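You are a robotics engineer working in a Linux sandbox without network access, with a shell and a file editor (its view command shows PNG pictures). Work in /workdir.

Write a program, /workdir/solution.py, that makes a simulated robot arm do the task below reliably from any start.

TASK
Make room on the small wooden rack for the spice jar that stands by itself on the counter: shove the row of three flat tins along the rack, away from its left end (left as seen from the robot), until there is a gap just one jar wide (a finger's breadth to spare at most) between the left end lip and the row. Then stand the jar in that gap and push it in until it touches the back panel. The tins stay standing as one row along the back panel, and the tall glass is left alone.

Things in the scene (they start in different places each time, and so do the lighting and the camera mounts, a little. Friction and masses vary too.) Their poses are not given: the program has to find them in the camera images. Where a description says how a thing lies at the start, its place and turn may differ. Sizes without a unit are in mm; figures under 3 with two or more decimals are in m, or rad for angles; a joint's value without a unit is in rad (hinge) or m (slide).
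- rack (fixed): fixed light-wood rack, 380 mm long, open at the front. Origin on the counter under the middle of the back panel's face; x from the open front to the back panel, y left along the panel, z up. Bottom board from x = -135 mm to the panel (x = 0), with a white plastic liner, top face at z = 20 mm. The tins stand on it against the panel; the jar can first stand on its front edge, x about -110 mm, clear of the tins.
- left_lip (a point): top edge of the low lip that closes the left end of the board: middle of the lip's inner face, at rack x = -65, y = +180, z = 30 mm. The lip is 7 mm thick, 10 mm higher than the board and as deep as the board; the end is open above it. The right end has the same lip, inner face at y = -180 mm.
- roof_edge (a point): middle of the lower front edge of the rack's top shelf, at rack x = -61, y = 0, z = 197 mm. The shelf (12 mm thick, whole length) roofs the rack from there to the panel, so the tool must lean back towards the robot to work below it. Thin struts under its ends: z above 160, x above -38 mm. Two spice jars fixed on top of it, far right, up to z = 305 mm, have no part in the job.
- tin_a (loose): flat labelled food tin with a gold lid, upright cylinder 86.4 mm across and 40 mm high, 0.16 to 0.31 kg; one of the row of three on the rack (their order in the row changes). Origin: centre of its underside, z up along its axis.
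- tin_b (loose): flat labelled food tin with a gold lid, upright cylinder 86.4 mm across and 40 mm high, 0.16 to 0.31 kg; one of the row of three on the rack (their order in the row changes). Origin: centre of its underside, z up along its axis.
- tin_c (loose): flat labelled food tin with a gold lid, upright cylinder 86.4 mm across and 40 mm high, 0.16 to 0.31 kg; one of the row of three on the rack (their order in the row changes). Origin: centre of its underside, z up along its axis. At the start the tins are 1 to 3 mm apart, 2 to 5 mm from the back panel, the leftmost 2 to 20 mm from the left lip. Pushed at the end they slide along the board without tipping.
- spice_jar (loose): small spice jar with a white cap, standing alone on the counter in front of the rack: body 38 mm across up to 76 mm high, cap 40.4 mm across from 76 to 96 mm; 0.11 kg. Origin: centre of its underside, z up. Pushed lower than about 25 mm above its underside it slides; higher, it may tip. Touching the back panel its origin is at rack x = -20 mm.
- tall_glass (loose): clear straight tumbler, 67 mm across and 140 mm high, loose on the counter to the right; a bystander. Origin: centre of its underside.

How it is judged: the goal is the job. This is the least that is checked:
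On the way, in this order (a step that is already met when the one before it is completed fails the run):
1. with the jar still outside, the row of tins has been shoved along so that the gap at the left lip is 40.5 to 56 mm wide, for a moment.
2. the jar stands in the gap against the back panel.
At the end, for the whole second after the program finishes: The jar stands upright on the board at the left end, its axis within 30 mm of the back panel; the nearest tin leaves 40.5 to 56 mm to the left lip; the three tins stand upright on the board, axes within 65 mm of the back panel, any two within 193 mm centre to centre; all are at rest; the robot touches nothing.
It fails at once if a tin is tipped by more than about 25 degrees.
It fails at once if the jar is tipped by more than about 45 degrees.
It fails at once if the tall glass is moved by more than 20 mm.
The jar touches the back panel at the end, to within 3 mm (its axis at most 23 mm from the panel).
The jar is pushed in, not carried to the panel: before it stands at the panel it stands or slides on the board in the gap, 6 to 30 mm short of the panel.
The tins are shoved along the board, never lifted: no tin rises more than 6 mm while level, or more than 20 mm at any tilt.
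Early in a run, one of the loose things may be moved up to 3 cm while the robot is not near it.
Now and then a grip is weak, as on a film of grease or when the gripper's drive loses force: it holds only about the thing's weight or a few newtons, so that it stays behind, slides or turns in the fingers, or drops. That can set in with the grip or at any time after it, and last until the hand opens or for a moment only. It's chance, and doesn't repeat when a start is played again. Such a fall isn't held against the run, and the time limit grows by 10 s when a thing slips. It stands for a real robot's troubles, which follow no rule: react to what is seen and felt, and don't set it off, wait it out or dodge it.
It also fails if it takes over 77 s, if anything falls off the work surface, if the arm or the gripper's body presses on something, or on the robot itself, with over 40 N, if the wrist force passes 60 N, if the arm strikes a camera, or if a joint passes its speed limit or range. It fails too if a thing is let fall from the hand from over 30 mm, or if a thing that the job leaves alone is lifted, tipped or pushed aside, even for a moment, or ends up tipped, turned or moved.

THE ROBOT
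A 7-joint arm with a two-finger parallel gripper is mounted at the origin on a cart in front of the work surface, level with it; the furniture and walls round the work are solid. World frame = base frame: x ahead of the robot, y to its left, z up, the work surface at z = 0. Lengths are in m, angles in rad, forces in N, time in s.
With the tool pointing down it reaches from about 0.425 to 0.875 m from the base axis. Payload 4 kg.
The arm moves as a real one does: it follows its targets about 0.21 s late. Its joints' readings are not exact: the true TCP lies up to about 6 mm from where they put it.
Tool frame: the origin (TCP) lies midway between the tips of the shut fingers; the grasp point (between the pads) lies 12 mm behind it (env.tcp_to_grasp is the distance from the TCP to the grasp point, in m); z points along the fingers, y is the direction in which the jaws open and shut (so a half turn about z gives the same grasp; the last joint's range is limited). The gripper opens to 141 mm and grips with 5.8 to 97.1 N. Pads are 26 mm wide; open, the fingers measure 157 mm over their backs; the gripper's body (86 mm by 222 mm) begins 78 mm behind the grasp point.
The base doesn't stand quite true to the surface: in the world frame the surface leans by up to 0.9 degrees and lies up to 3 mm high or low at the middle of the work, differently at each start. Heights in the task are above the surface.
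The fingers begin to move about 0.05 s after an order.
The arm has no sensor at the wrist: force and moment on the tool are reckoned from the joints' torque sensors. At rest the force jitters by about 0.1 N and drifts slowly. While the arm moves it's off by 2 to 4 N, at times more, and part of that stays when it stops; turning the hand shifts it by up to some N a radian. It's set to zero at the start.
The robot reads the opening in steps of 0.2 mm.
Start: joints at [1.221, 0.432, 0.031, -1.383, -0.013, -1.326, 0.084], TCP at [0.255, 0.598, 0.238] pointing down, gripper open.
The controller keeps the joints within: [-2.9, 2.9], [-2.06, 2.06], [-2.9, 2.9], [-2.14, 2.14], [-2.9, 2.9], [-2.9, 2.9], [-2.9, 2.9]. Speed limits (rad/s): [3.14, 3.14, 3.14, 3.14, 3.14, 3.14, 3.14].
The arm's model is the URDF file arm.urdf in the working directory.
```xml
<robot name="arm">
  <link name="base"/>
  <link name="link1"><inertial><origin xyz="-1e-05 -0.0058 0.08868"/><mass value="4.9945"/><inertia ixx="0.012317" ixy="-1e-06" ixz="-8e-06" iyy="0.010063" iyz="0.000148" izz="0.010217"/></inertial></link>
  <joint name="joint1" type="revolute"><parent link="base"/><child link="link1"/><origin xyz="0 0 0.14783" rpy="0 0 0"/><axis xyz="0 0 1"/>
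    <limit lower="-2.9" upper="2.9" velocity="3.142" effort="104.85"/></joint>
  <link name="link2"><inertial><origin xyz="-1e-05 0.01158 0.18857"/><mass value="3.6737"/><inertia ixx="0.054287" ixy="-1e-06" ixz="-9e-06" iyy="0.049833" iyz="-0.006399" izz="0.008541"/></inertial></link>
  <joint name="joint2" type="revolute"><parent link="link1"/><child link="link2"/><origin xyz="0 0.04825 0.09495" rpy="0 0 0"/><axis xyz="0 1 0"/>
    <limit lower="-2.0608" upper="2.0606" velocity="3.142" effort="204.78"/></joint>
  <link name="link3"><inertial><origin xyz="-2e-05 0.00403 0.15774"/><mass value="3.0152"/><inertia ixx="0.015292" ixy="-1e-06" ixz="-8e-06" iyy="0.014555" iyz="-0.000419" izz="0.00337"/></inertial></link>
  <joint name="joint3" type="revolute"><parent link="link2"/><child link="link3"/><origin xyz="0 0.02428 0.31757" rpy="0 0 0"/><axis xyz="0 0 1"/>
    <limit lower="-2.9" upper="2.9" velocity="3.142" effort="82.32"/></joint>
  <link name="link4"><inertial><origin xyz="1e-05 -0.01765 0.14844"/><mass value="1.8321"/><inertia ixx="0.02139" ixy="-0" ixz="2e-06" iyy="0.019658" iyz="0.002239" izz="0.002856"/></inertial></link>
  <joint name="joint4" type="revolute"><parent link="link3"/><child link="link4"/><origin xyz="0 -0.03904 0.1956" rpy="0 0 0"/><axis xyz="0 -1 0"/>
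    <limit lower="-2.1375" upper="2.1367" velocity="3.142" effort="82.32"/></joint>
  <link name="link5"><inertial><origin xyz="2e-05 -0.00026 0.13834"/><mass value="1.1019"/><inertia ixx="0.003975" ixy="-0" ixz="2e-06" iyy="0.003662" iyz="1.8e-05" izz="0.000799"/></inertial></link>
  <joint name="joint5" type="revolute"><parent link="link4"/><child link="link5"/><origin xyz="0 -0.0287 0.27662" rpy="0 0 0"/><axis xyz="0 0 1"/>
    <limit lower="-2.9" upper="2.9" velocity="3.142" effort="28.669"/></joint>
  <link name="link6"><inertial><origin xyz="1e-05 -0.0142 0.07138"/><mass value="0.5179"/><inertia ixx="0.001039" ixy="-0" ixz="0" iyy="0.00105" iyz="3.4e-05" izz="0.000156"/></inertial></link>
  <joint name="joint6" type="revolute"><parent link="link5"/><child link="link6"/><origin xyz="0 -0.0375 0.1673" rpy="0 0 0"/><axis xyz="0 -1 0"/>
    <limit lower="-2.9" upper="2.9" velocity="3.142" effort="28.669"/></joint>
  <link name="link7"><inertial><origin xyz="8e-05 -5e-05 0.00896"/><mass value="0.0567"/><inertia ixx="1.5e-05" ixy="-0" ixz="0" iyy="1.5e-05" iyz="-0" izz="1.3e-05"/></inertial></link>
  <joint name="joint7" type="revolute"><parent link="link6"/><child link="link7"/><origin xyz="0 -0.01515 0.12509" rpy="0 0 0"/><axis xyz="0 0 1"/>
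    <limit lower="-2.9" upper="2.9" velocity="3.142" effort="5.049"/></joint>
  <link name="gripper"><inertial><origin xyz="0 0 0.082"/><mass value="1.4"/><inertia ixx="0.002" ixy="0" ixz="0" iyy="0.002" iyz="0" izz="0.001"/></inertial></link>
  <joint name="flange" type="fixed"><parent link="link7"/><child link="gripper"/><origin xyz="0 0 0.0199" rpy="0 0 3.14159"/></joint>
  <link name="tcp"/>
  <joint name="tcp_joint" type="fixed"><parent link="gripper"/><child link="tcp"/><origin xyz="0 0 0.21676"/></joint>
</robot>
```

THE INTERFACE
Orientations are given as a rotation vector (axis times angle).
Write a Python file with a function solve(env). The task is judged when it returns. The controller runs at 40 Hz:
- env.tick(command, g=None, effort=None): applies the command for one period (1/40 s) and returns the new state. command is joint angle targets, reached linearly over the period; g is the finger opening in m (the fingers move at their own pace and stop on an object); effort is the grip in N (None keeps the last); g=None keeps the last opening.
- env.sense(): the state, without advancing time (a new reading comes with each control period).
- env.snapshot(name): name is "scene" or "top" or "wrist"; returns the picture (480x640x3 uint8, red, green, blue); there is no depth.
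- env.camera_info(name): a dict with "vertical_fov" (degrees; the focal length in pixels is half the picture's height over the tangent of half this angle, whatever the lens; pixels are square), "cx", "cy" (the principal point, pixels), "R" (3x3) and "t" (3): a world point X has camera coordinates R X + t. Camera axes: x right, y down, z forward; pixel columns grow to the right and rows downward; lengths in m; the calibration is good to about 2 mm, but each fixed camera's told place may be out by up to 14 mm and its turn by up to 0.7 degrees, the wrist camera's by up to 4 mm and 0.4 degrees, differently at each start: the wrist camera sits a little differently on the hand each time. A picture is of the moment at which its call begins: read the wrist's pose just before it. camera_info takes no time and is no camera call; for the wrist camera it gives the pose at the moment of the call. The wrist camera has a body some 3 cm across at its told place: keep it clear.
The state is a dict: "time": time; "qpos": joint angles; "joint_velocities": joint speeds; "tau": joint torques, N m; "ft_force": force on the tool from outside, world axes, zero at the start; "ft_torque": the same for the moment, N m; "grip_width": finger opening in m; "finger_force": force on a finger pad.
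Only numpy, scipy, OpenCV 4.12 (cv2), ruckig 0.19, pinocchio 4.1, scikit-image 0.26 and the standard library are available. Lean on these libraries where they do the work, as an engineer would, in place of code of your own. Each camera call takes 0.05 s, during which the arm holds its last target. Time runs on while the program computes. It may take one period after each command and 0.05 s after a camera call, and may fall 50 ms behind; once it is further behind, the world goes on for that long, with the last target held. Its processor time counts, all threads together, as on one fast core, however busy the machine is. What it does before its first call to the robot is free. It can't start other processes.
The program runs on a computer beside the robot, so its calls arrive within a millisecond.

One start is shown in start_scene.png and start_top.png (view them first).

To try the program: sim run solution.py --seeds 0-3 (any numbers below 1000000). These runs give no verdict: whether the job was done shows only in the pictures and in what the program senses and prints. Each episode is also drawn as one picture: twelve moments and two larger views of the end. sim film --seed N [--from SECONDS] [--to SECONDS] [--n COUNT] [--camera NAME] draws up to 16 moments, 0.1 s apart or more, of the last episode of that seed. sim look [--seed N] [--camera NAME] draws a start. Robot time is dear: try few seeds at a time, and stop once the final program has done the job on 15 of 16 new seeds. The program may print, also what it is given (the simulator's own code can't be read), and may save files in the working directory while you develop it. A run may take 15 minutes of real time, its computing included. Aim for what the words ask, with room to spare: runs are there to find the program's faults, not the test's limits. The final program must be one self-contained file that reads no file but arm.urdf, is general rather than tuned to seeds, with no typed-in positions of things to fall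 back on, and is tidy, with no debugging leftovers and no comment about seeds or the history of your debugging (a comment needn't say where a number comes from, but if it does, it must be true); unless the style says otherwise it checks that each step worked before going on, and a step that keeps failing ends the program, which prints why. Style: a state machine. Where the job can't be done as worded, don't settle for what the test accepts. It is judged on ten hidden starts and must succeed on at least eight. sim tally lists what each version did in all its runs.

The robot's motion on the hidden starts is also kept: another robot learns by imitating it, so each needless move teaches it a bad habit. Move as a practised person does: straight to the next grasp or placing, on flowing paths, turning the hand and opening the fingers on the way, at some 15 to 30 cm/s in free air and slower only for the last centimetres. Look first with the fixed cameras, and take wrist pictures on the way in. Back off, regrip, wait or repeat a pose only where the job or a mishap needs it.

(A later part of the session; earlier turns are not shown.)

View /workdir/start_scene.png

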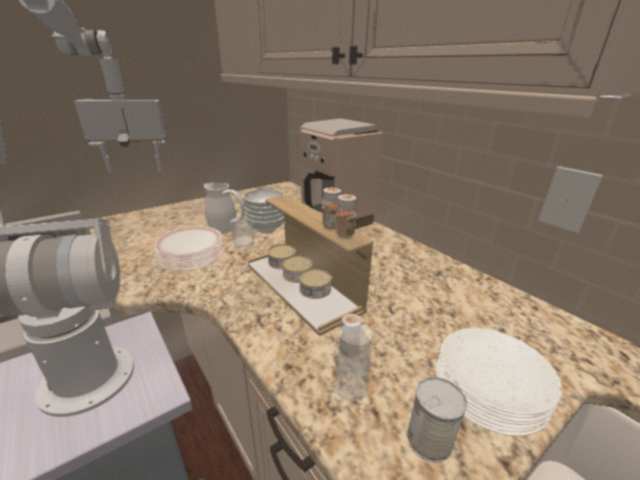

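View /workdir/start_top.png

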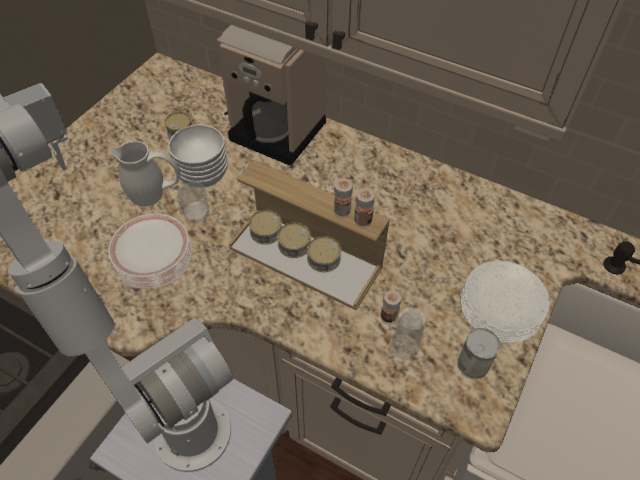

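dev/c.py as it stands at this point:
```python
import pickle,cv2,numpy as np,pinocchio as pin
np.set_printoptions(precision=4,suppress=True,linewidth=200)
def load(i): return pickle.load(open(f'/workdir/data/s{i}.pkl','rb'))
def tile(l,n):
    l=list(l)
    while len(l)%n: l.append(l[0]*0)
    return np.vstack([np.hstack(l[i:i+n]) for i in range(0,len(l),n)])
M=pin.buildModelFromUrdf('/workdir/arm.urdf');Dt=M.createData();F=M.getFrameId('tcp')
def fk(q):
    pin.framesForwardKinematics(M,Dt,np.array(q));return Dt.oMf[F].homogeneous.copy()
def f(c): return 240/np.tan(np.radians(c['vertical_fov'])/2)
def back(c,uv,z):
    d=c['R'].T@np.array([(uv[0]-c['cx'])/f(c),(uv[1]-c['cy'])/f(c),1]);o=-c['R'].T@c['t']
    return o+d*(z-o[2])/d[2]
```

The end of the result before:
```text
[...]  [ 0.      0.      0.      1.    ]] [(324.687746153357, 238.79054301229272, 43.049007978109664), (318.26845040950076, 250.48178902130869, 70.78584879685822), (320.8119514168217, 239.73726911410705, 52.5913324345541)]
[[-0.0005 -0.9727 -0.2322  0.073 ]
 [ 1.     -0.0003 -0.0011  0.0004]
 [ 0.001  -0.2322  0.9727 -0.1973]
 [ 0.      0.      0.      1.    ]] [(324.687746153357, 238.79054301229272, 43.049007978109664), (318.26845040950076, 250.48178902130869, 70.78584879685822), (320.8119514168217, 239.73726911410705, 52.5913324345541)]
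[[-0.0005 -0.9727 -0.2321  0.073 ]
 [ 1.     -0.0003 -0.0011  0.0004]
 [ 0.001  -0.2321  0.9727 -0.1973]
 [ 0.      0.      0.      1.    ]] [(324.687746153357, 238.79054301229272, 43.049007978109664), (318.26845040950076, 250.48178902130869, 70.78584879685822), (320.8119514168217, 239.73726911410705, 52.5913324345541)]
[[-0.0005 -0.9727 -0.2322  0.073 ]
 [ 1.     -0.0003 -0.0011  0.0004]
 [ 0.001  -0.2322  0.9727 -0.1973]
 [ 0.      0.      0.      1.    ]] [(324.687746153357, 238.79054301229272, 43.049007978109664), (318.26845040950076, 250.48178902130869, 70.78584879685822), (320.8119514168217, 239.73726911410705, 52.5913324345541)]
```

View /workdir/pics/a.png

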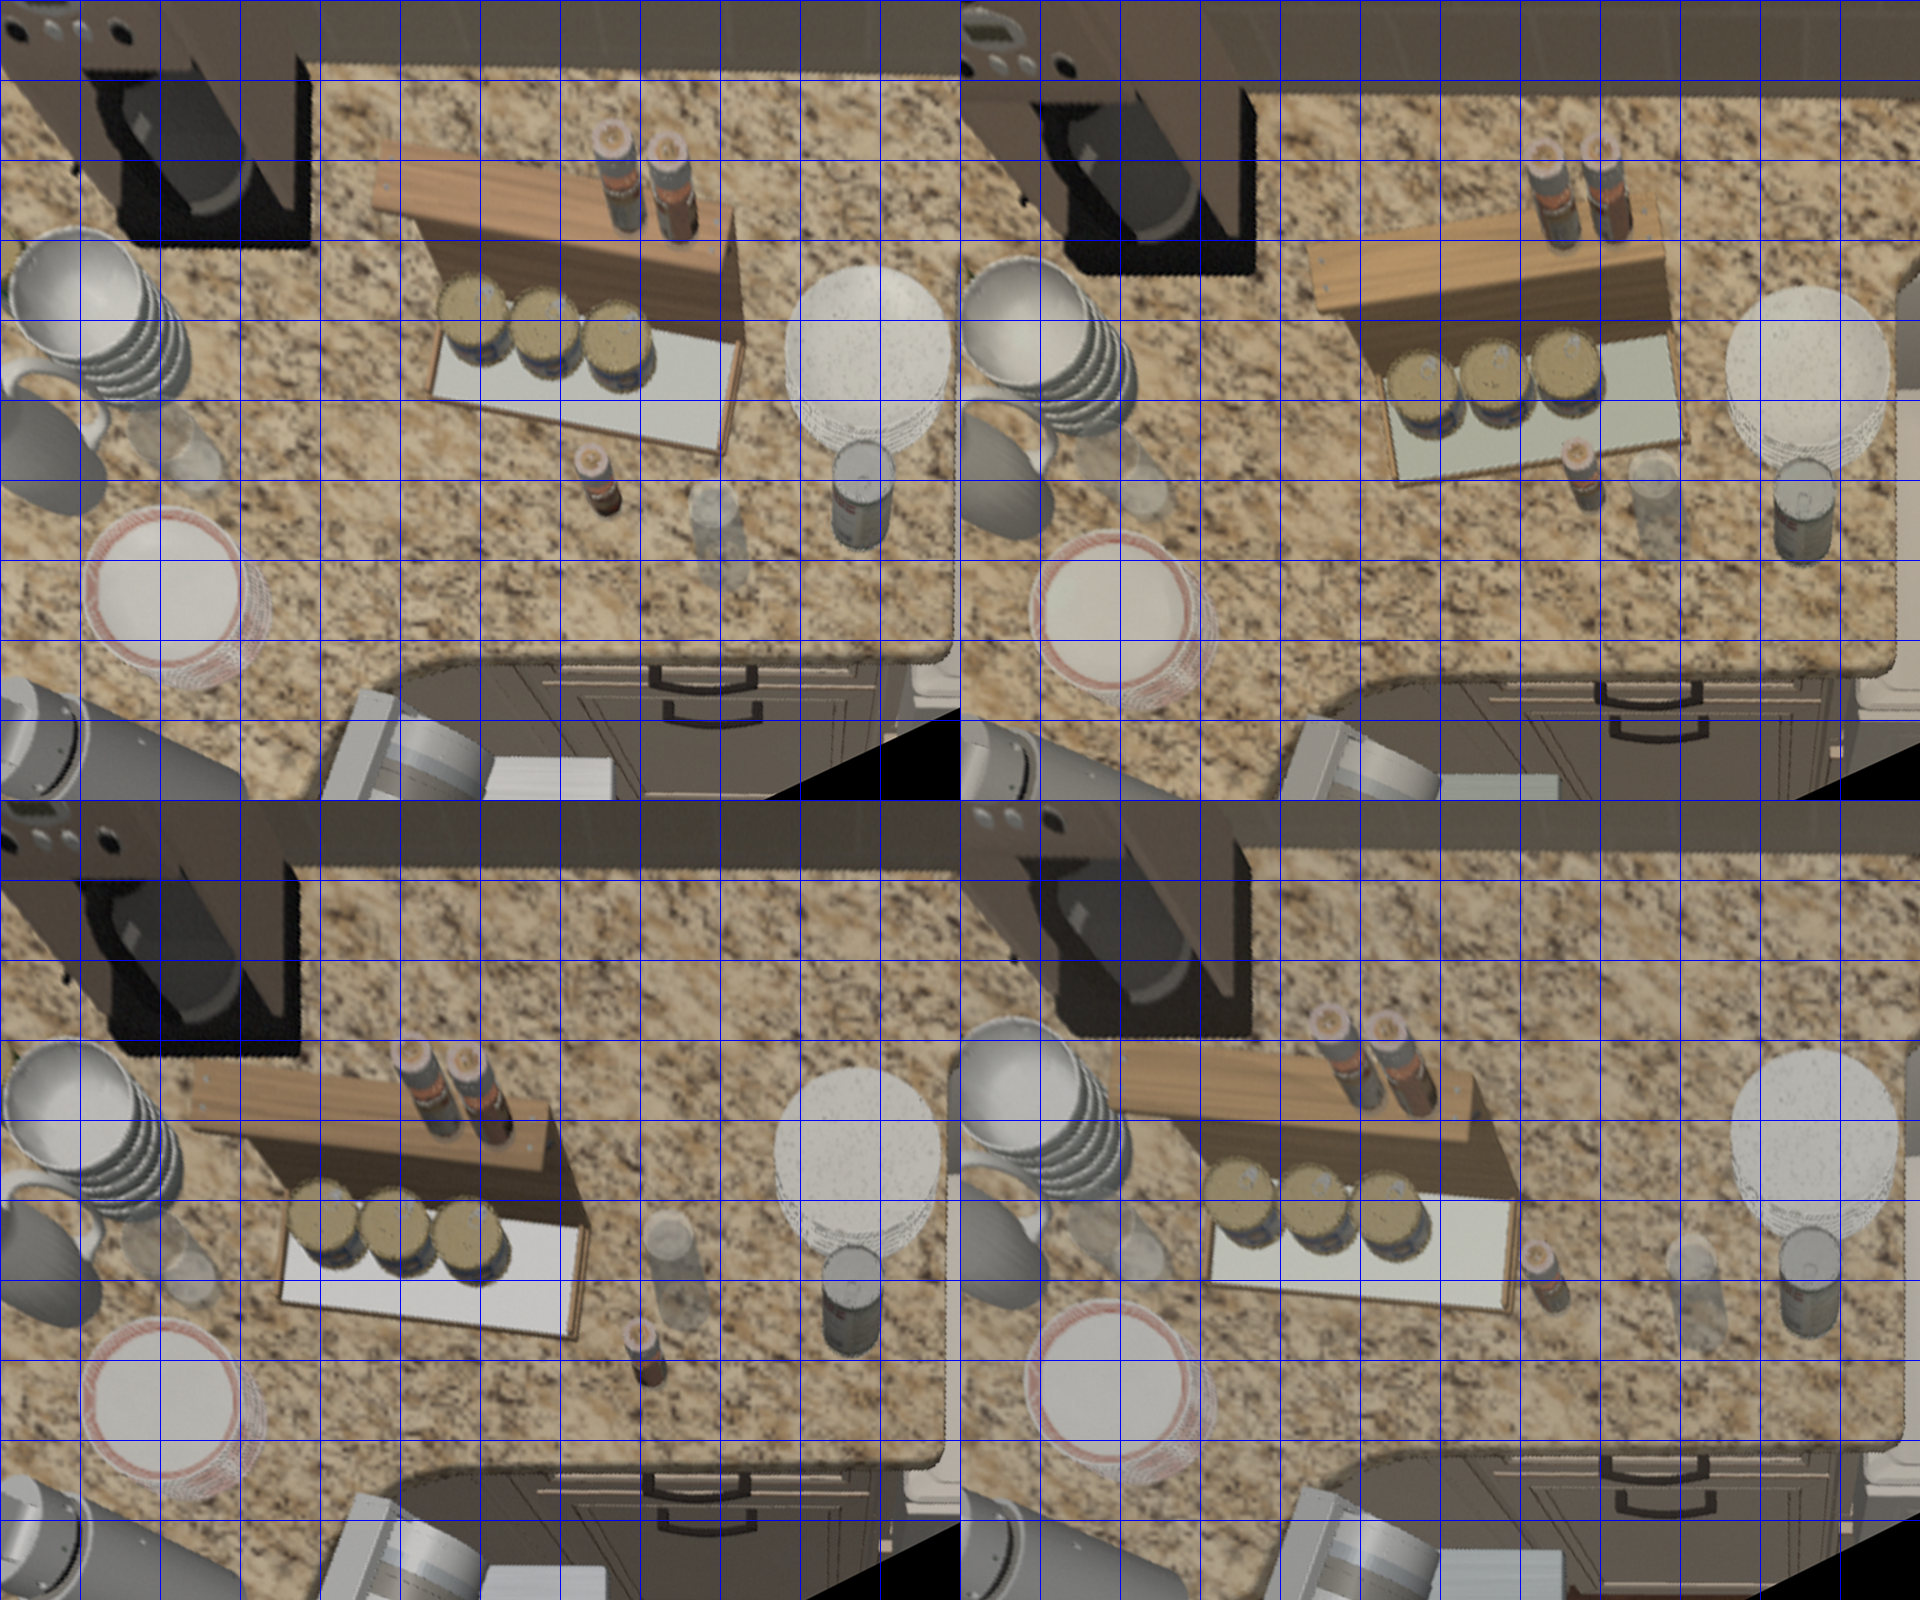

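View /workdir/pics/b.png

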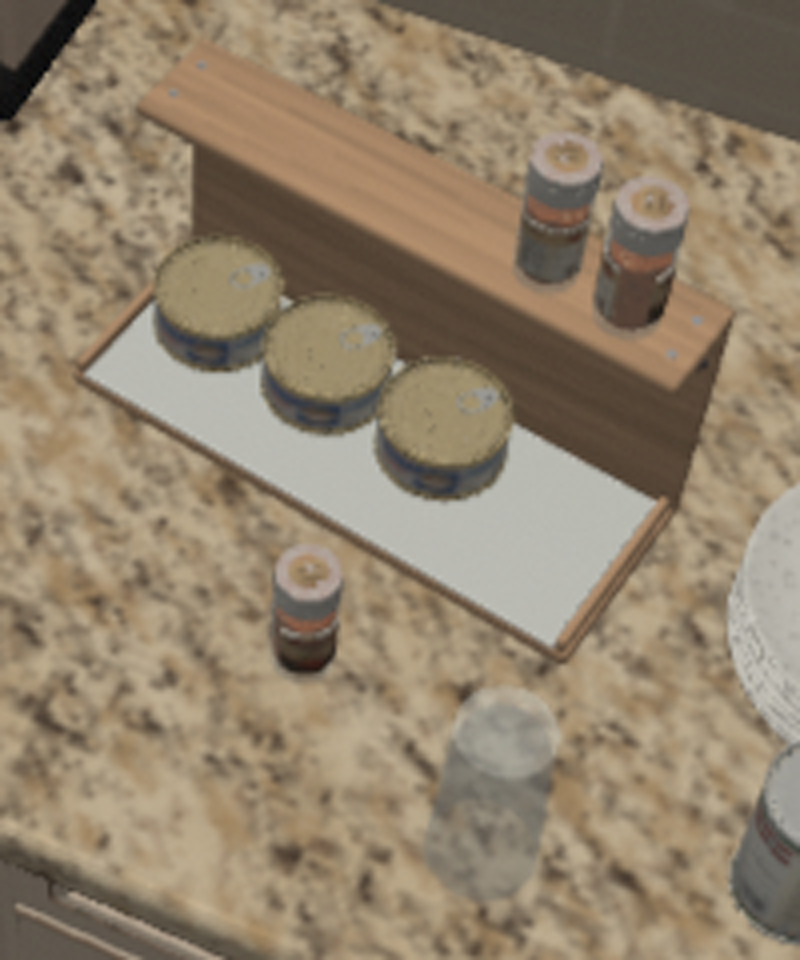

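```bash
cd /workdir; python3 - <<'E'
import sys;sys.path.insert(0,'dev')
from c import *
from scipy.optimize import least_squares
from scipy.spatial.transform import Rotation as Ro
def ik(T,q3,q0):
    def r(v):
        q=np.insert(v,2,q3);A=fk(q)
        return np.r_[A[:3,3]-T[:3,3],.3*pin.log3(A[:3,:3]@T[:3,:3].T)]
    s=least_squares(r,np.delete(q0,2));return np.insert(s.x,2,q3),s.cost
def pose(p,lean):
    T=np.eye(4);T[:3,:3]=Ro.from_euler('y',-lean,degrees=True).as_matrix()@np.diag([1,-1,-1]);T[:3,3]=p;return T
for p,l in (((.42,0,.07),0),((.57,0,.035),26),((.49,0,.035),12),((.7,0,.035),26)):
  q=np.array([0,.43,0,-1.9,0,-.8,0])
  for q3 in (0,-.3,-.6,-.9,-1.2,-1.5):
    q,c=ik(pose(p,l),q3,q);fk(q);print(p,l,q,round(c,6),Dt.oMi[4].translation)
d=load(0)
cv2.imwrite('pics/a.png',np.hstack([cv2.resize(d['scene'][0][:300,30:400,::-1],None,fx=3,fy=3,interpolation=cv2.INTER_CUBIC),cv2.resize(d['top'][0][:300,100:400,::-1],None,fx=3,fy=3,interpolation=cv2.INTER_CUBIC)]))
E
```

View /workdir/pics/a.png

```text
(0.42, 0, 0.07) 0 [ 0.1142  0.2025  0.     -2.1532  0.     -0.786   0.1142] 0.0 [0.0987 0.045  0.7455]
(0.42, 0, 0.07) 0 [ 0.3769  0.2634 -0.3    -2.1     0.1083 -0.7923  0.0105] 0.0 [0.1009 0.0778 0.7413]
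(0.42, 0, 0.07) 0 [ 0.6207  0.3593 -0.6    -2.0466  0.2767 -0.8137 -0.1415] 0.0 [0.1066 0.1257 0.7309]
(0.42, 0, 0.07) 0 [ 0.8173  0.5181 -0.9    -1.9945  0.5278 -0.8792 -0.3693] 0.0 [0.1205 0.199  0.7037]
(0.42, 0, 0.07) 0 [ 0.9243  0.7745 -1.2    -1.95    0.8522 -1.0472 -0.6676] 0.0 [0.1539 0.3009 0.635 ]
(0.42, 0, 0.07) 0 [ 0.912   1.1256 -1.5    -1.9258  1.1698 -1.3597 -0.9547] 0.0 [0.2181 0.3957 0.4989]
(0.57, 0, 0.035) 26 [ 0.1009  0.3213  0.     -2.2873 -0.4989 -0.0924  0.5879] 0.0 [0.1579 0.0496 0.7297]
(0.57, 0, 0.035) 26 [ 0.3625  0.3907 -0.3    -2.1475  0.3734 -0.1782 -0.2432] 0.0 [0.1603 0.0985 0.7217]
(0.57, 0, 0.035) 26 [ 0.5671  0.4934 -0.6    -2.0624  0.8851 -0.3015 -0.7194] 0.0 [0.167  0.1541 0.7052]
(0.57, 0, 0.035) 26 [ 0.7407  0.654  -0.9    -2.0139  1.2398 -0.4906 -1.0042] 0.0 [0.1799 0.2299 0.6687]
(0.57, 0, 0.035) 26 [ 0.8575  0.9081 -1.2    -1.9901  1.5111 -0.7839 -1.1546] 0.0 [0.2059 0.3272 0.5872]
(0.57, 0, 0.035) 26 [ 0.8758  1.2611 -1.5    -1.9858  1.7399 -1.1908 -1.1964] 0.0 [0.2518 0.411  0.4363]
(0.49, 0, 0.035) 12 [ 0.1155  0.2703  0.     -2.2097 -0.0546 -0.4542  0.162 ] 0.0 [0.1322 0.049  0.7373]
(0.49, 0, 0.035) 12 [ 0.3717  0.3362 -0.3    -2.1427  0.1704 -0.4733 -0.046 ] 0.0 [0.1348 0.0904 0.731 ]
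(0.49, 0, 0.035) 12 [ 0.6029  0.4413 -0.6    -2.0751  0.4656 -0.5275 -0.3103] 0.0 [0.1412 0.1462 0.7162]
(0.49, 0, 0.035) 12 [ 0.7846  0.6082 -0.9    -2.0157  0.813  -0.6526 -0.6118] 0.0 [0.1556 0.2236 0.6814]
(0.49, 0, 0.035) 12 [ 0.8892  0.8658 -1.2    -1.9764  1.1584 -0.8953 -0.8879] 0.0 [0.1861 0.322  0.603 ]
(0.49, 0, 0.035) 12 [ 0.8896  1.2158 -1.5    -1.9618  1.4518 -1.2717 -1.0752] 0.0 [0.2403 0.4072 0.4576]
(0.7, 0, 0.035) 26 [ 0.0874  0.4995  0.     -1.9377 -0.1523 -0.2549  0.226 ] 0.0 [0.2419 0.0548 0.6932]
(0.7, 0, 0.035) 26 [ 0.3073  0.5727 -0.3    -1.8339  0.3925 -0.3219 -0.2559] 0.0 [0.2452 0.1148 0.6803]
(0.7, 0, 0.035) 26 [ 0.4902  0.6844 -0.6    -1.7565  0.8335 -0.4466 -0.6135] 0.0 [0.2522 0.1802 0.6543]
(0.7, 0, 0.035) 26 [ 0.635   0.8471 -0.9    -1.7075  1.185  -0.6342 -0.8456] 0.0 [0.2647 0.255  0.6055]
(0.7, 0, 0.035) 26 [ 0.7262  1.0732 -1.2    -1.6822  1.4785 -0.8943 -0.9701] 0.0 [0.2854 0.3316 0.5197]
(0.7, 0, 0.035) 26 [ 0.7435  1.3517 -1.5    -1.6769  1.7395 -1.2151 -1.002 ] 0.0 [0.3153 0.3847 0.3923]
```

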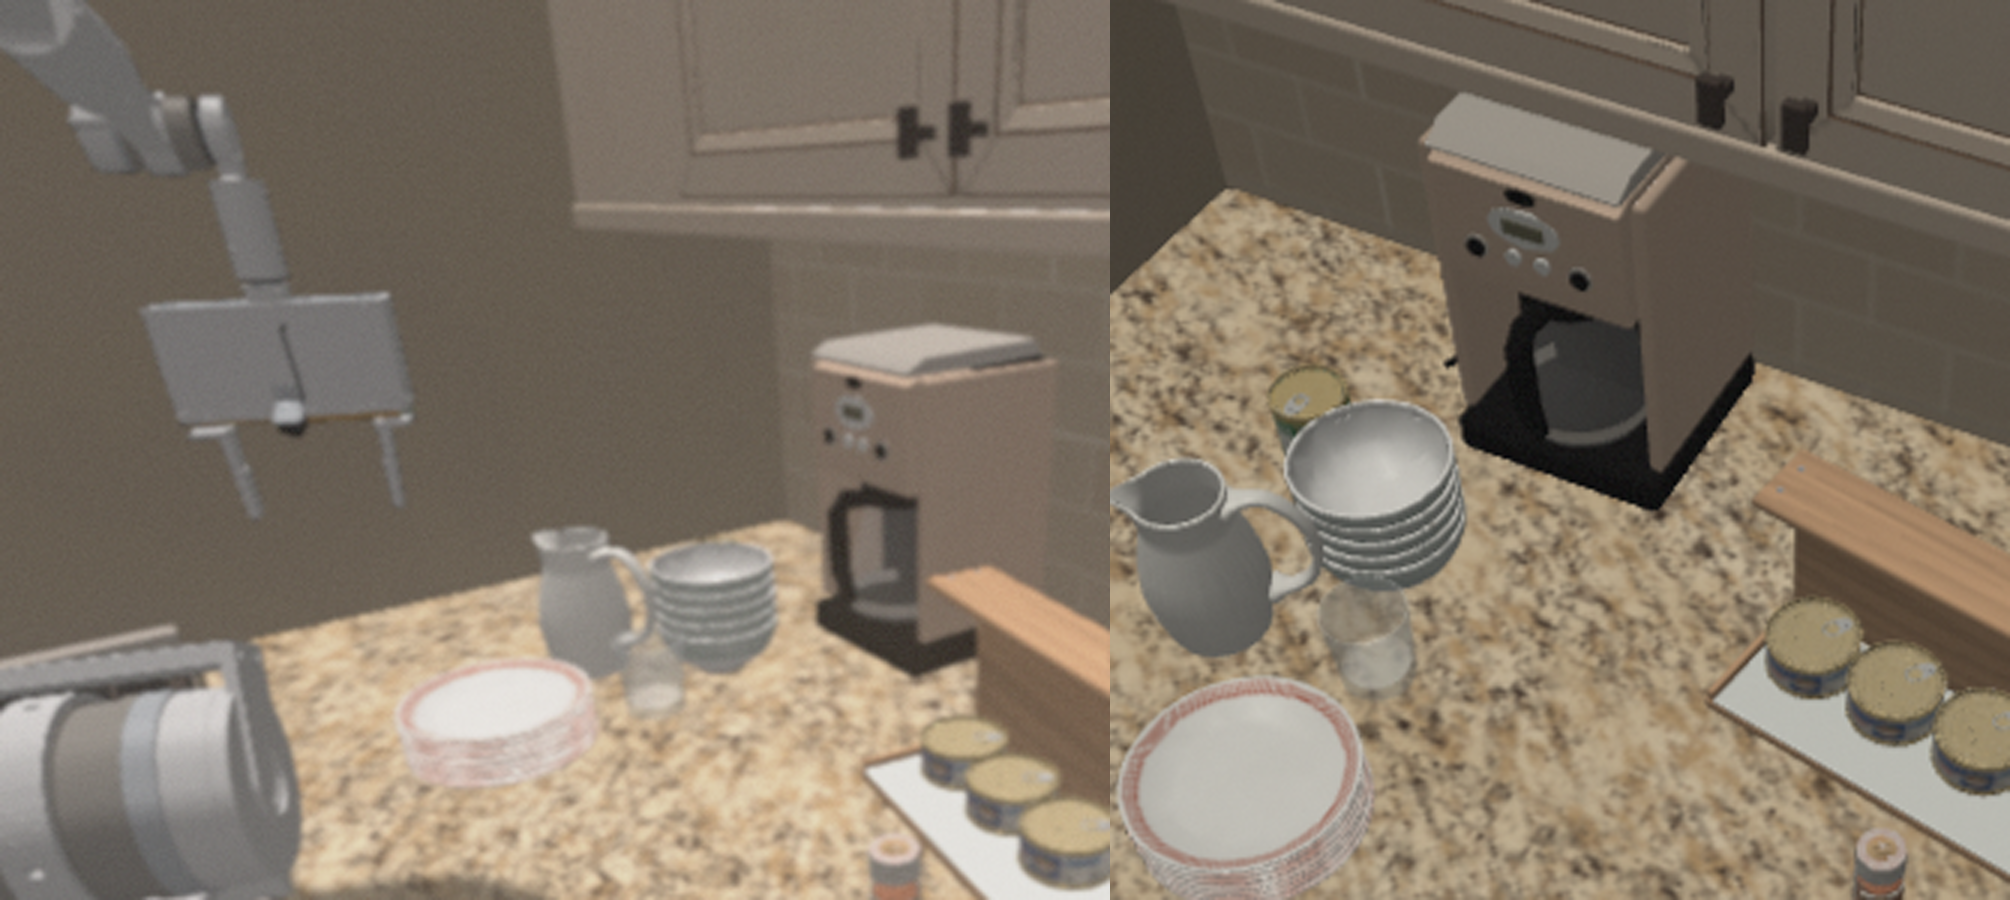

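```bash
cd /workdir; python3 - <<'E'
import sys;sys.path.insert(0,'dev')
from c import *
d=load(0)
def tri(a,b):
    A=np.zeros((3,3));B=np.zeros(3)
    for c,uv in ((d['scene'][1],(a[0]/3+30,a[1]/3)),(d['top'][1],((b[0]-1110)/3+100,b[1]/3))):
        o=-c['R'].T@c['t'];v=back(c,uv,0)-o;v/=np.linalg.norm(v);P=np.eye(3)-np.outer(v,v);A+=P;B+=P@o
    return np.linalg.solve(A,B)
for n,a,b in (('handle',(960,128),(1797,125)),('glass top',(650,648),(1364,615)),('glass bot',(655,703),(1375,665)),('bowl top',(712,562),(1370,460)),('pitcher top',(575,540),(1182,492)),('plates',(495,705),(1243,780)),('liner',(868,770),(1712,702)),('roof',(932,580),(1757,495)),('coffee',(915,378),(1620,210))): print(n,tri(a,b))
cv2.imwrite('pics/a.png',tile([np.hstack([cv2.resize(load(i)['top'][0][220:380,270:450,::-1],None,fx=2.7,fy=2.7,interpolation=cv2.INTER_CUBIC)]) for i in range(16)],4))
E
```

View /workdir/pics/a.png

```text
handle [0.6702 0.006  0.5853]
glass top [0.502  0.3409 0.1022]
glass bot [0.5001 0.3442 0.0325]
bowl top [0.619  0.3971 0.1619]
pitcher top [0.4921 0.4949 0.1953]
plates [0.3204 0.3407 0.089 ]
liner [0.593  0.0527 0.0343]
roof [0.6742 0.0457 0.2186]
coffee [0.7918 0.2205 0.3679]
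```

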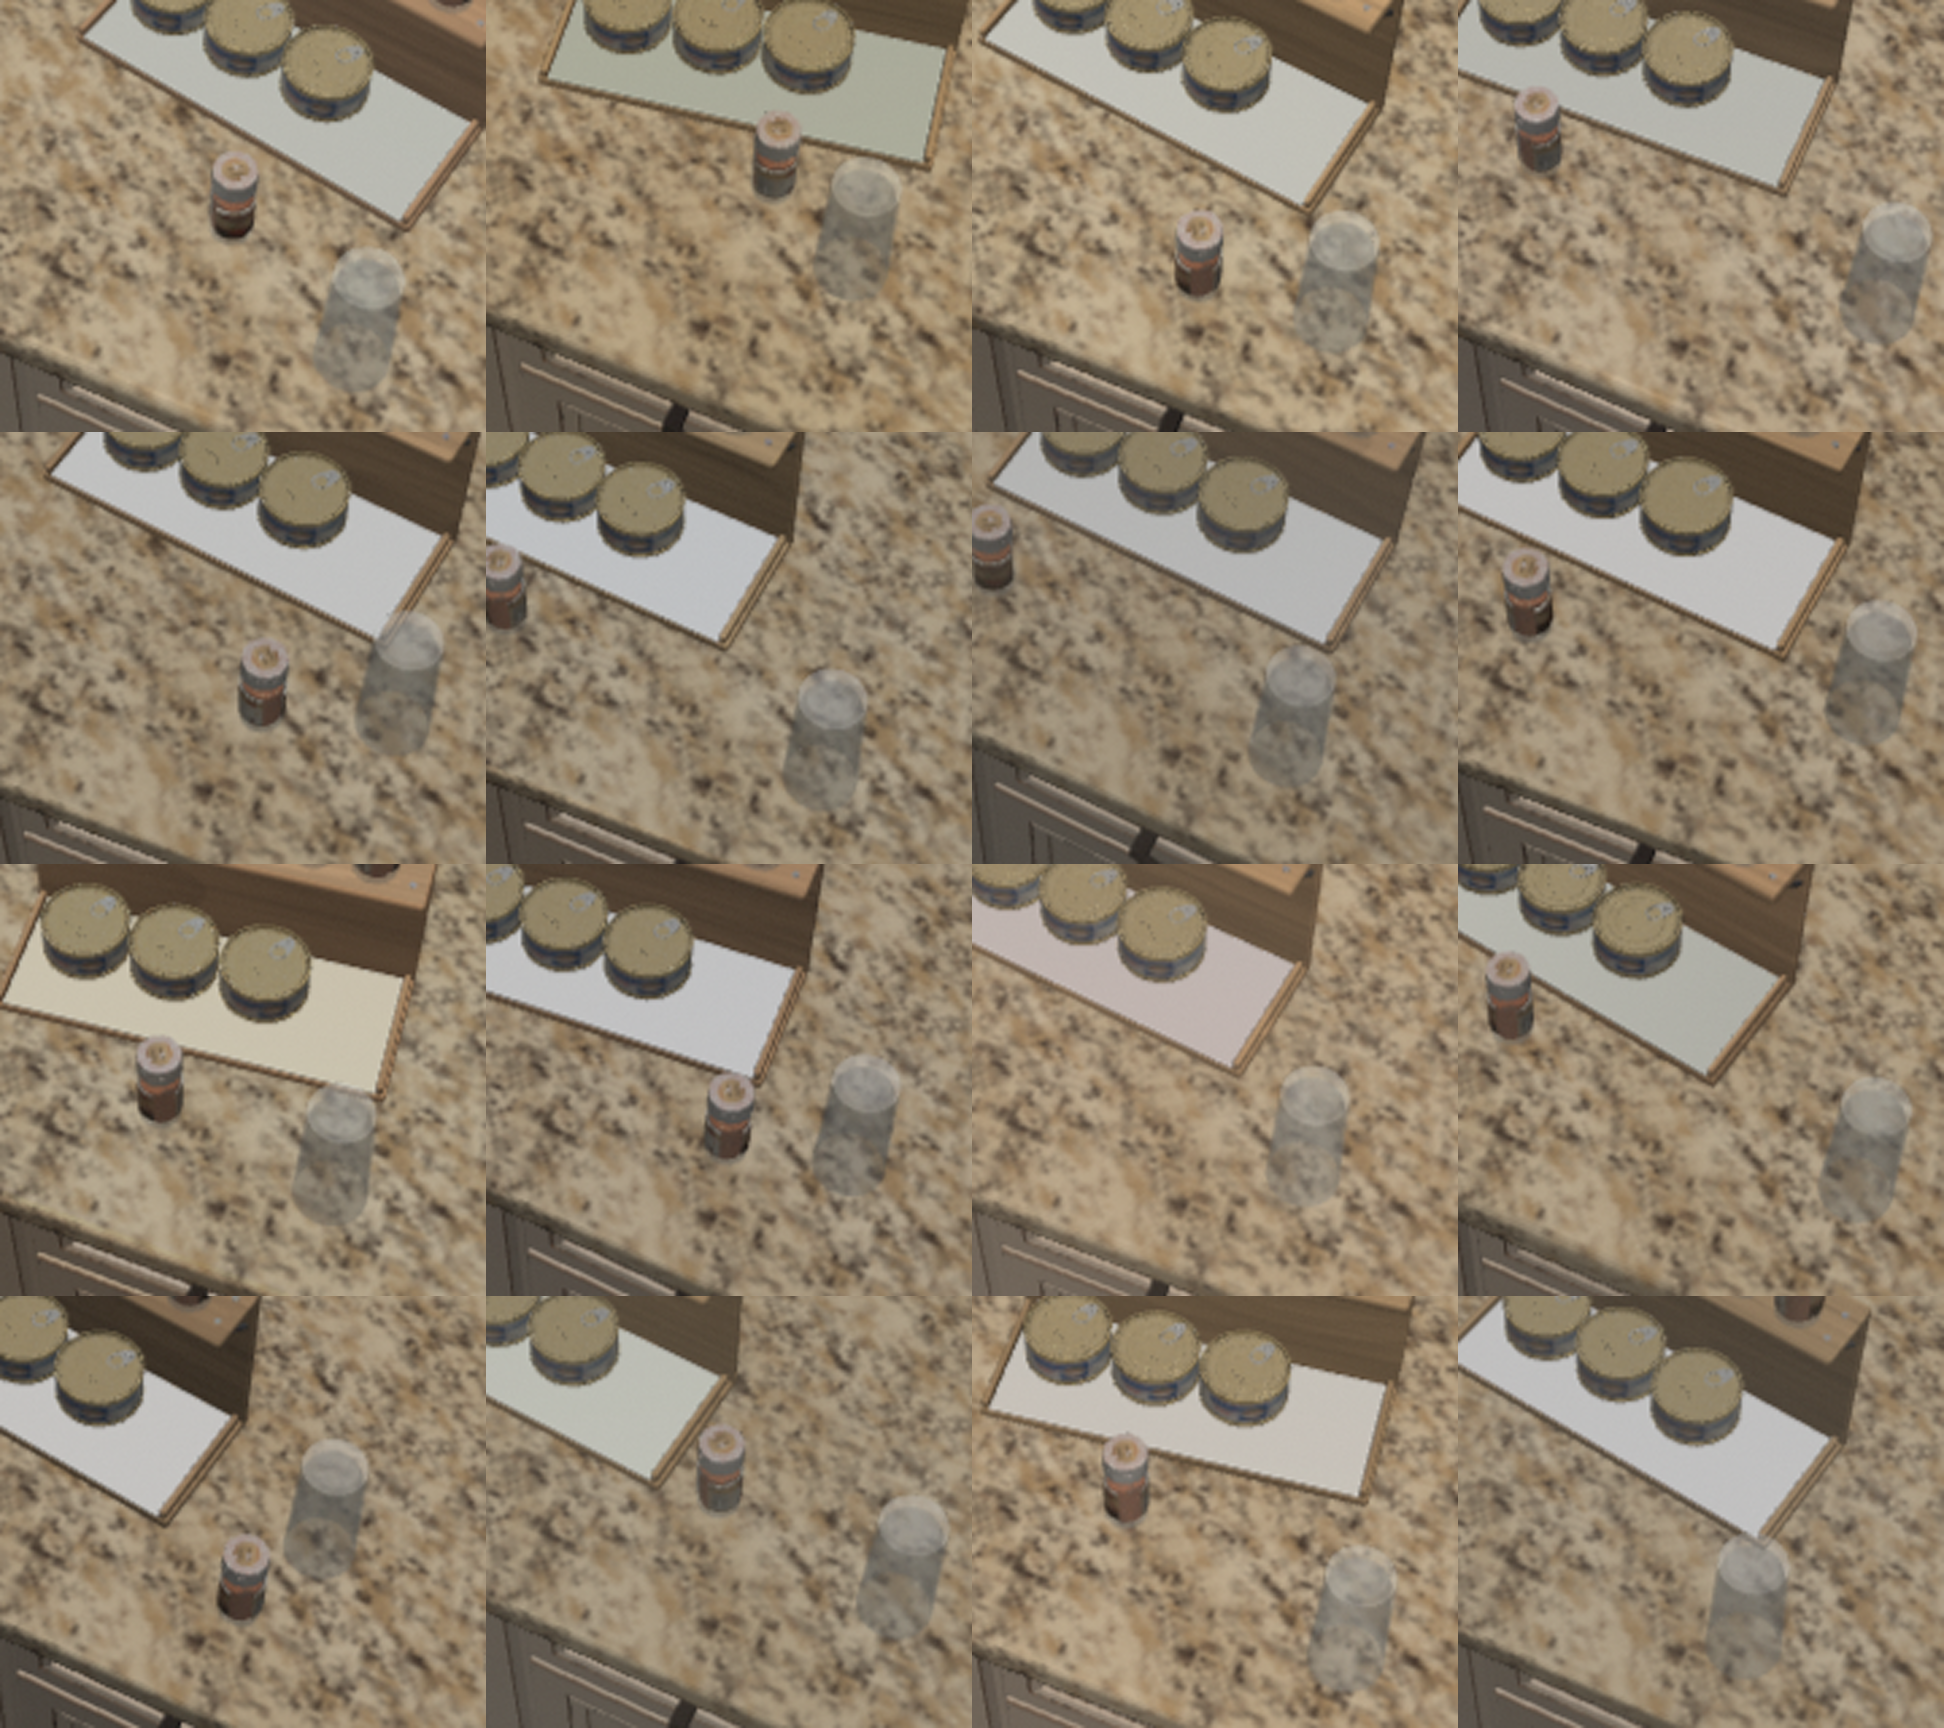

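```bash
cd /workdir; cat > dev/p0.py <<'E'
import numpy as np, cv2
from scipy.spatial.transform import Rotation
def frame(x,y,yaw,z=0.):
    T=np.eye(4);T[:3,:3]=Rotation.from_euler('z',yaw).as_matrix();T[:3,3]=x,y,z;return T
def apply(T,p): return np.asarray(p)@T[:3,:3].T+T[:3,3]
class View:
    def __init__(s,im,c):
        s.image=im.astype(np.float32);s.R=np.array(c['R']);s.eye=-s.R.T@c['t'];s.f=240/np.tan(np.radians(c['vertical_fov'])/2);s.c=np.array([c['cx'],c['cy']])
    def project(s,P):
        p=(P-s.eye)@s.R.T;return p[...,:2]/p[...,2:]*s.f+s.c
    def at(s,uv): return cv2.remap(s.image,uv.astype(np.float32),None,cv2.INTER_LINEAR)
def coarse(v):
    st=.005
    X,Y=np.meshgrid(np.arange(.25,1.,st),np.arange(-.55,.55,st),indexing='ij')
    o=v.at(v.project(np.stack([X,Y,X*0+.02],-1)))[...,2].copy()
    U,V=np.meshgrid(np.arange(-30,31)*st,np.arange(-46,47)*st,indexing='ij')
    best=(-1,)
    for yaw in np.radians(np.arange(-30,31,3)):
        x=U*np.cos(yaw)+V*np.sin(yaw)-.07;y=-U*np.sin(yaw)+V*np.cos(yaw)
        board=(x>-.135)&(x<0)&(abs(y)<.18)
        tins=np.min([np.hypot(x+.04,y-c) for c in (.127,.039,-.049)],0)<.05
        t=np.where(board&~tins,1.,np.where(tins|(x>0)&(abs(y)<.19),-.3,0)).astype('f')
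        r=cv2.matchTemplate(o,t,cv2.TM_CCOEFF_NORMED);i,j=np.unravel_index(r.argmax(),r.shape)
        if r[i,j]>best[0]: best=(r[i,j],X[i+30,0]+.07*np.cos(yaw),Y[0,j+46]+.07*np.sin(yaw),yaw)
    return best
E
python3 - <<'E'
import sys;sys.path.insert(0,'dev')
from c import *
from p0 import *
import time
for i in range(16):
    v=View(*load(i)['top']);t=time.time();b=coarse(v);print(i,np.array(b),apply(frame(*b[1:]),[0,.18,0]),round(time.time()-t,3))
E
cat > dev/ex.py <<'E'
import sys;sys.path.insert(0,'/workdir/dev')
import pickle,time
E
cat dev/p0.py >> dev/ex.py; cat >> dev/ex.py <<'E'
import pinocchio as pin
from scipy.optimize import least_squares
M=pin.buildModelFromUrdf('arm.urdf');Dt=M.createData();F=M.getFrameId('tcp')
def fk(q):
    pin.framesForwardKinematics(M,Dt,np.array(q));return Dt.oMf[F].homogeneous.copy()
def ik(T,q3,q0):
    def r(v):
        q=np.insert(v,2,q3);A=fk(q)
        return np.r_[A[:3,3]-T[:3,3],.3*pin.log3(A[:3,:3]@T[:3,:3].T)]
    s=least_squares(r,np.delete(q0,2));return np.insert(s.x,2,q3)
def pose(p,lean):
    T=np.eye(4);T[:3,:3]=Rotation.from_euler('y',-lean,degrees=True).as_matrix()@np.diag([1,-1,-1]);T[:3,3]=p;return T
def solve(env):
    b=coarse(View(env.snapshot('top'),env.camera_info('top')));T=frame(*b[1:]);log=[];tr=[]
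    q=env.sense()['qpos']
    for p,l,g,dur in (((-.19,.2,.2),12,.07,2.5),((-.17,.19,.13),18,0,1.),((-.15,.17,.1),22,0.014,1.),((-.2,0,.16),0,.06,1.5),((-.22,-.05,.2),25,.0,1.5)):
        q1=ik(T@pose(p,l),-.7,q);n=int(dur*40)
        for k in range(1,n+21):
            u=min(k/n,1);c=q+(q1-q)*(10*u**3-15*u**4+6*u**5);s=env.tick(c,g);tr.append((c,s))
            if k==n//2: 
                s=env.sense();c=env.camera_info('wrist');log.append(dict(s=s,wrist=(env.snapshot('wrist'),c)))
        q=q1;d={'s':env.sense()}
        for nm in ('wrist','top','scene'):
            c=env.camera_info(nm);d[nm]=(env.snapshot(nm),c)
        log.append(d);print(q,d['s']['qpos']-q,d['s']['ft_force'],d['s']['grip_width'])
    pickle.dump((T,log,tr),open(f'data/ex_{b[1]:.2f}.pkl','wb'))
E
sim run dev/ex.py --seeds 0-1; ls data
```

```text
0 [ 0.798   0.7035 -0.1446 -0.2094] [0.7409 0.0315 0.    ] 0.031
1 [ 0.7626  0.6591 -0.104   0.1571] [0.631  0.0737 0.    ] 0.027
2 [ 0.8223  0.6691 -0.076  -0.1571] [0.6973 0.1018 0.    ] 0.026
3 [ 0.7943  0.645  -0.045   0.    ] [0.645 0.135 0.   ] 0.026
4 [ 0.8431  0.6791 -0.136  -0.1571] [0.7073 0.0418 0.    ] 0.024
5 [ 0.8435  0.6196  0.0027 -0.1047] [0.6384 0.1817 0.    ] 0.024
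6 [ 0.8593  0.6349 -0.0987 -0.0524] [0.6443 0.0811 0.    ] 0.025
7 [ 0.8399  0.6296 -0.0723 -0.1047] [0.6484 0.1067 0.    ] 0.025
8 [ 0.7856  0.6096 -0.1077  0.1047] [0.5908 0.0713 0.    ] 0.024
9 [0.8428 0.6096 0.0223 0.1047] [0.5908 0.2013 0.    ] 0.026
10 [ 0.818   0.6341 -0.036  -0.1571] [0.6623 0.1418 0.    ] 0.026
11 [ 0.7823  0.6241 -0.016  -0.1571] [0.6523 0.1618 0.    ] 0.025
12 [ 0.8295  0.5896  0.0527 -0.1047] [0.6084 0.2317 0.    ] 0.024
13 [ 0.8304  0.6146  0.0977 -0.1047] [0.6334 0.2767 0.    ] 0.023
14 [ 0.8266  0.6491 -0.064   0.1571] [0.621  0.1137 0.    ] 0.023
15 [ 0.8417  0.6291 -0.056  -0.1571] [0.6573 0.1218 0.    ] 0.024
seed 0: ran (12.35 s)
  peaks (forces smoothed over 0.04 s; joint_speed as a share of its limit): {'wrist_N': 2.3, 'joint_speed': 0.21}
  printed:
    [ 0.86378819  0.36962932 -0.7        -1.73019441  0.18408578 -0.93724314
      0.33477832] [ 2.95357731e-03  3.62914335e-05  2.11339926e-04  7.66524691e-05
      2.18131044e-05 -1.03219500e-04  8.69114035e-06] [ 6.74545365 -7.51892737  0.51389745] 0.06992
    [ 0.86145636  0.44064713 -0.7        -1.86845677  0.23342969 -0.6511884
      0.29362157] [-1.82882705e-04 -2.77274982e-04  1.09310170e-04  2.33253507e-04
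     -5.39963229e-05 -2.38903377e-04  9.72630250e-05] [ 5.81768867 -7.3451611   1.58386277] 0.000368
    [ 0.82443251  0.48705087 -0.7        -1.92556395  0.30532108 -0.49365936
      0.20386245] [ 1.21793332e-04 -1.08544175e-04 -2.01258914e-04  1.01691358e-04
     -5.10208818e-05 -1.13495250e-04  5.48624901e-05] [ 6.15046031 -7.03769529  2.0290638 ] 0.013984
    [ 0.4156979   0.45187823 -0.7        -1.70869663  0.32129811 -1.09902065
     -0.17342361] [ 4.62851544e-03  1.86847477e-04 -1.00093231e-03 -2.58479871e-04
      4.78306378e-05  2.93036832e-04 -2.40149908e-04] [ 5.82480569 -7.79158151  0.21055577] 0.059984
    [ 0.53440034  0.02529544 -0.7        -2.0966954  -0.00686633 -0.58967492
      0.05247009] [-3.99359419e-05  3.46494278e-04  7.60827694e-05  2.69960692e-04
      1.21547386e-04 -3.82926714e-04  7.87830690e-05] [ 5.97404749 -7.56207672  3.47423965] 0.000368
seed 1: ran (12.35 s)
  peaks (forces smoothed over 0.04 s; joint_speed as a share of its limit): {'wrist_N': 2.18, 'joint_speed': 0.22}
  printed:
    [ 0.99139344  0.04707417 -0.7        -2.01524868  0.00221502 -0.88281959
      0.13679157] [ 3.78012713e-04  1.21649846e-04  2.16810549e-04  1.37340398e-04
      1.14942336e-06 -5.99871959e-05  1.94793465e-05] [-6.1022025   0.85078329 -1.29135289] 0.06992
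    [ 0.92515466  0.15340449 -0.7        -2.14651407  0.13237452 -0.56724991
     -0.011117  ] [ 2.40826939e-04 -3.18675273e-04 -3.07398218e-05  9.13481891e-03
     -1.18824653e-04 -2.95336622e-04  8.24553684e-05] [-6.58796669  0.06851285 -1.85025829] 0.000368
    [ 0.83140488  0.24224333 -0.7        -2.17020917  0.36852753 -0.42153052
     -0.29052268] [ 5.44426916e-04 -1.74286054e-04  3.94525908e-05  3.25368758e-02
     -1.86525340e-04 -1.73900443e-04 -2.51309459e-04] [-7.31689977 -0.26796343 -1.28424012] 0.013984
    [ 0.37375904  0.37445075 -0.7        -1.79944882  0.27253445 -1.06622987
     -0.5824793 ] [-2.01795222e-04 -7.69291110e-05 -3.01702063e-04 -5.24786751e-04
      2.41715100e-04  2.90058896e-04  8.99149256e-05] [-4.70017512 -0.08752245  0.59333903] 0.059984
    [ 0.2051946   0.07950642 -0.7        -2.00905961  0.45175915 -0.76367653
     -0.92203097] [ 3.84726239e-04  2.77196016e-04 -5.65303462e-05  1.22873844e-04
     -7.80342593e-04 -1.29208950e-04  7.02617243e-05] [-5.0237052  -0.47667654 -1.33305575] 0.000368
seed 0 drawn, picture: /workdir/pics/film_19_0.png
seed 1 drawn, picture: /workdir/pics/film_19_1.png
2 run
ex_0.66.pkl
ex_0.70.pkl
s0.pkl
s1.pkl
s10.pkl
s11.pkl
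s12.pkl
s13.pkl
s14.pkl
s15.pkl
s2.pkl
s3.pkl
s4.pkl
s5.pkl
s6.pkl
s7.pkl
s8.pkl
s9.pkl
```

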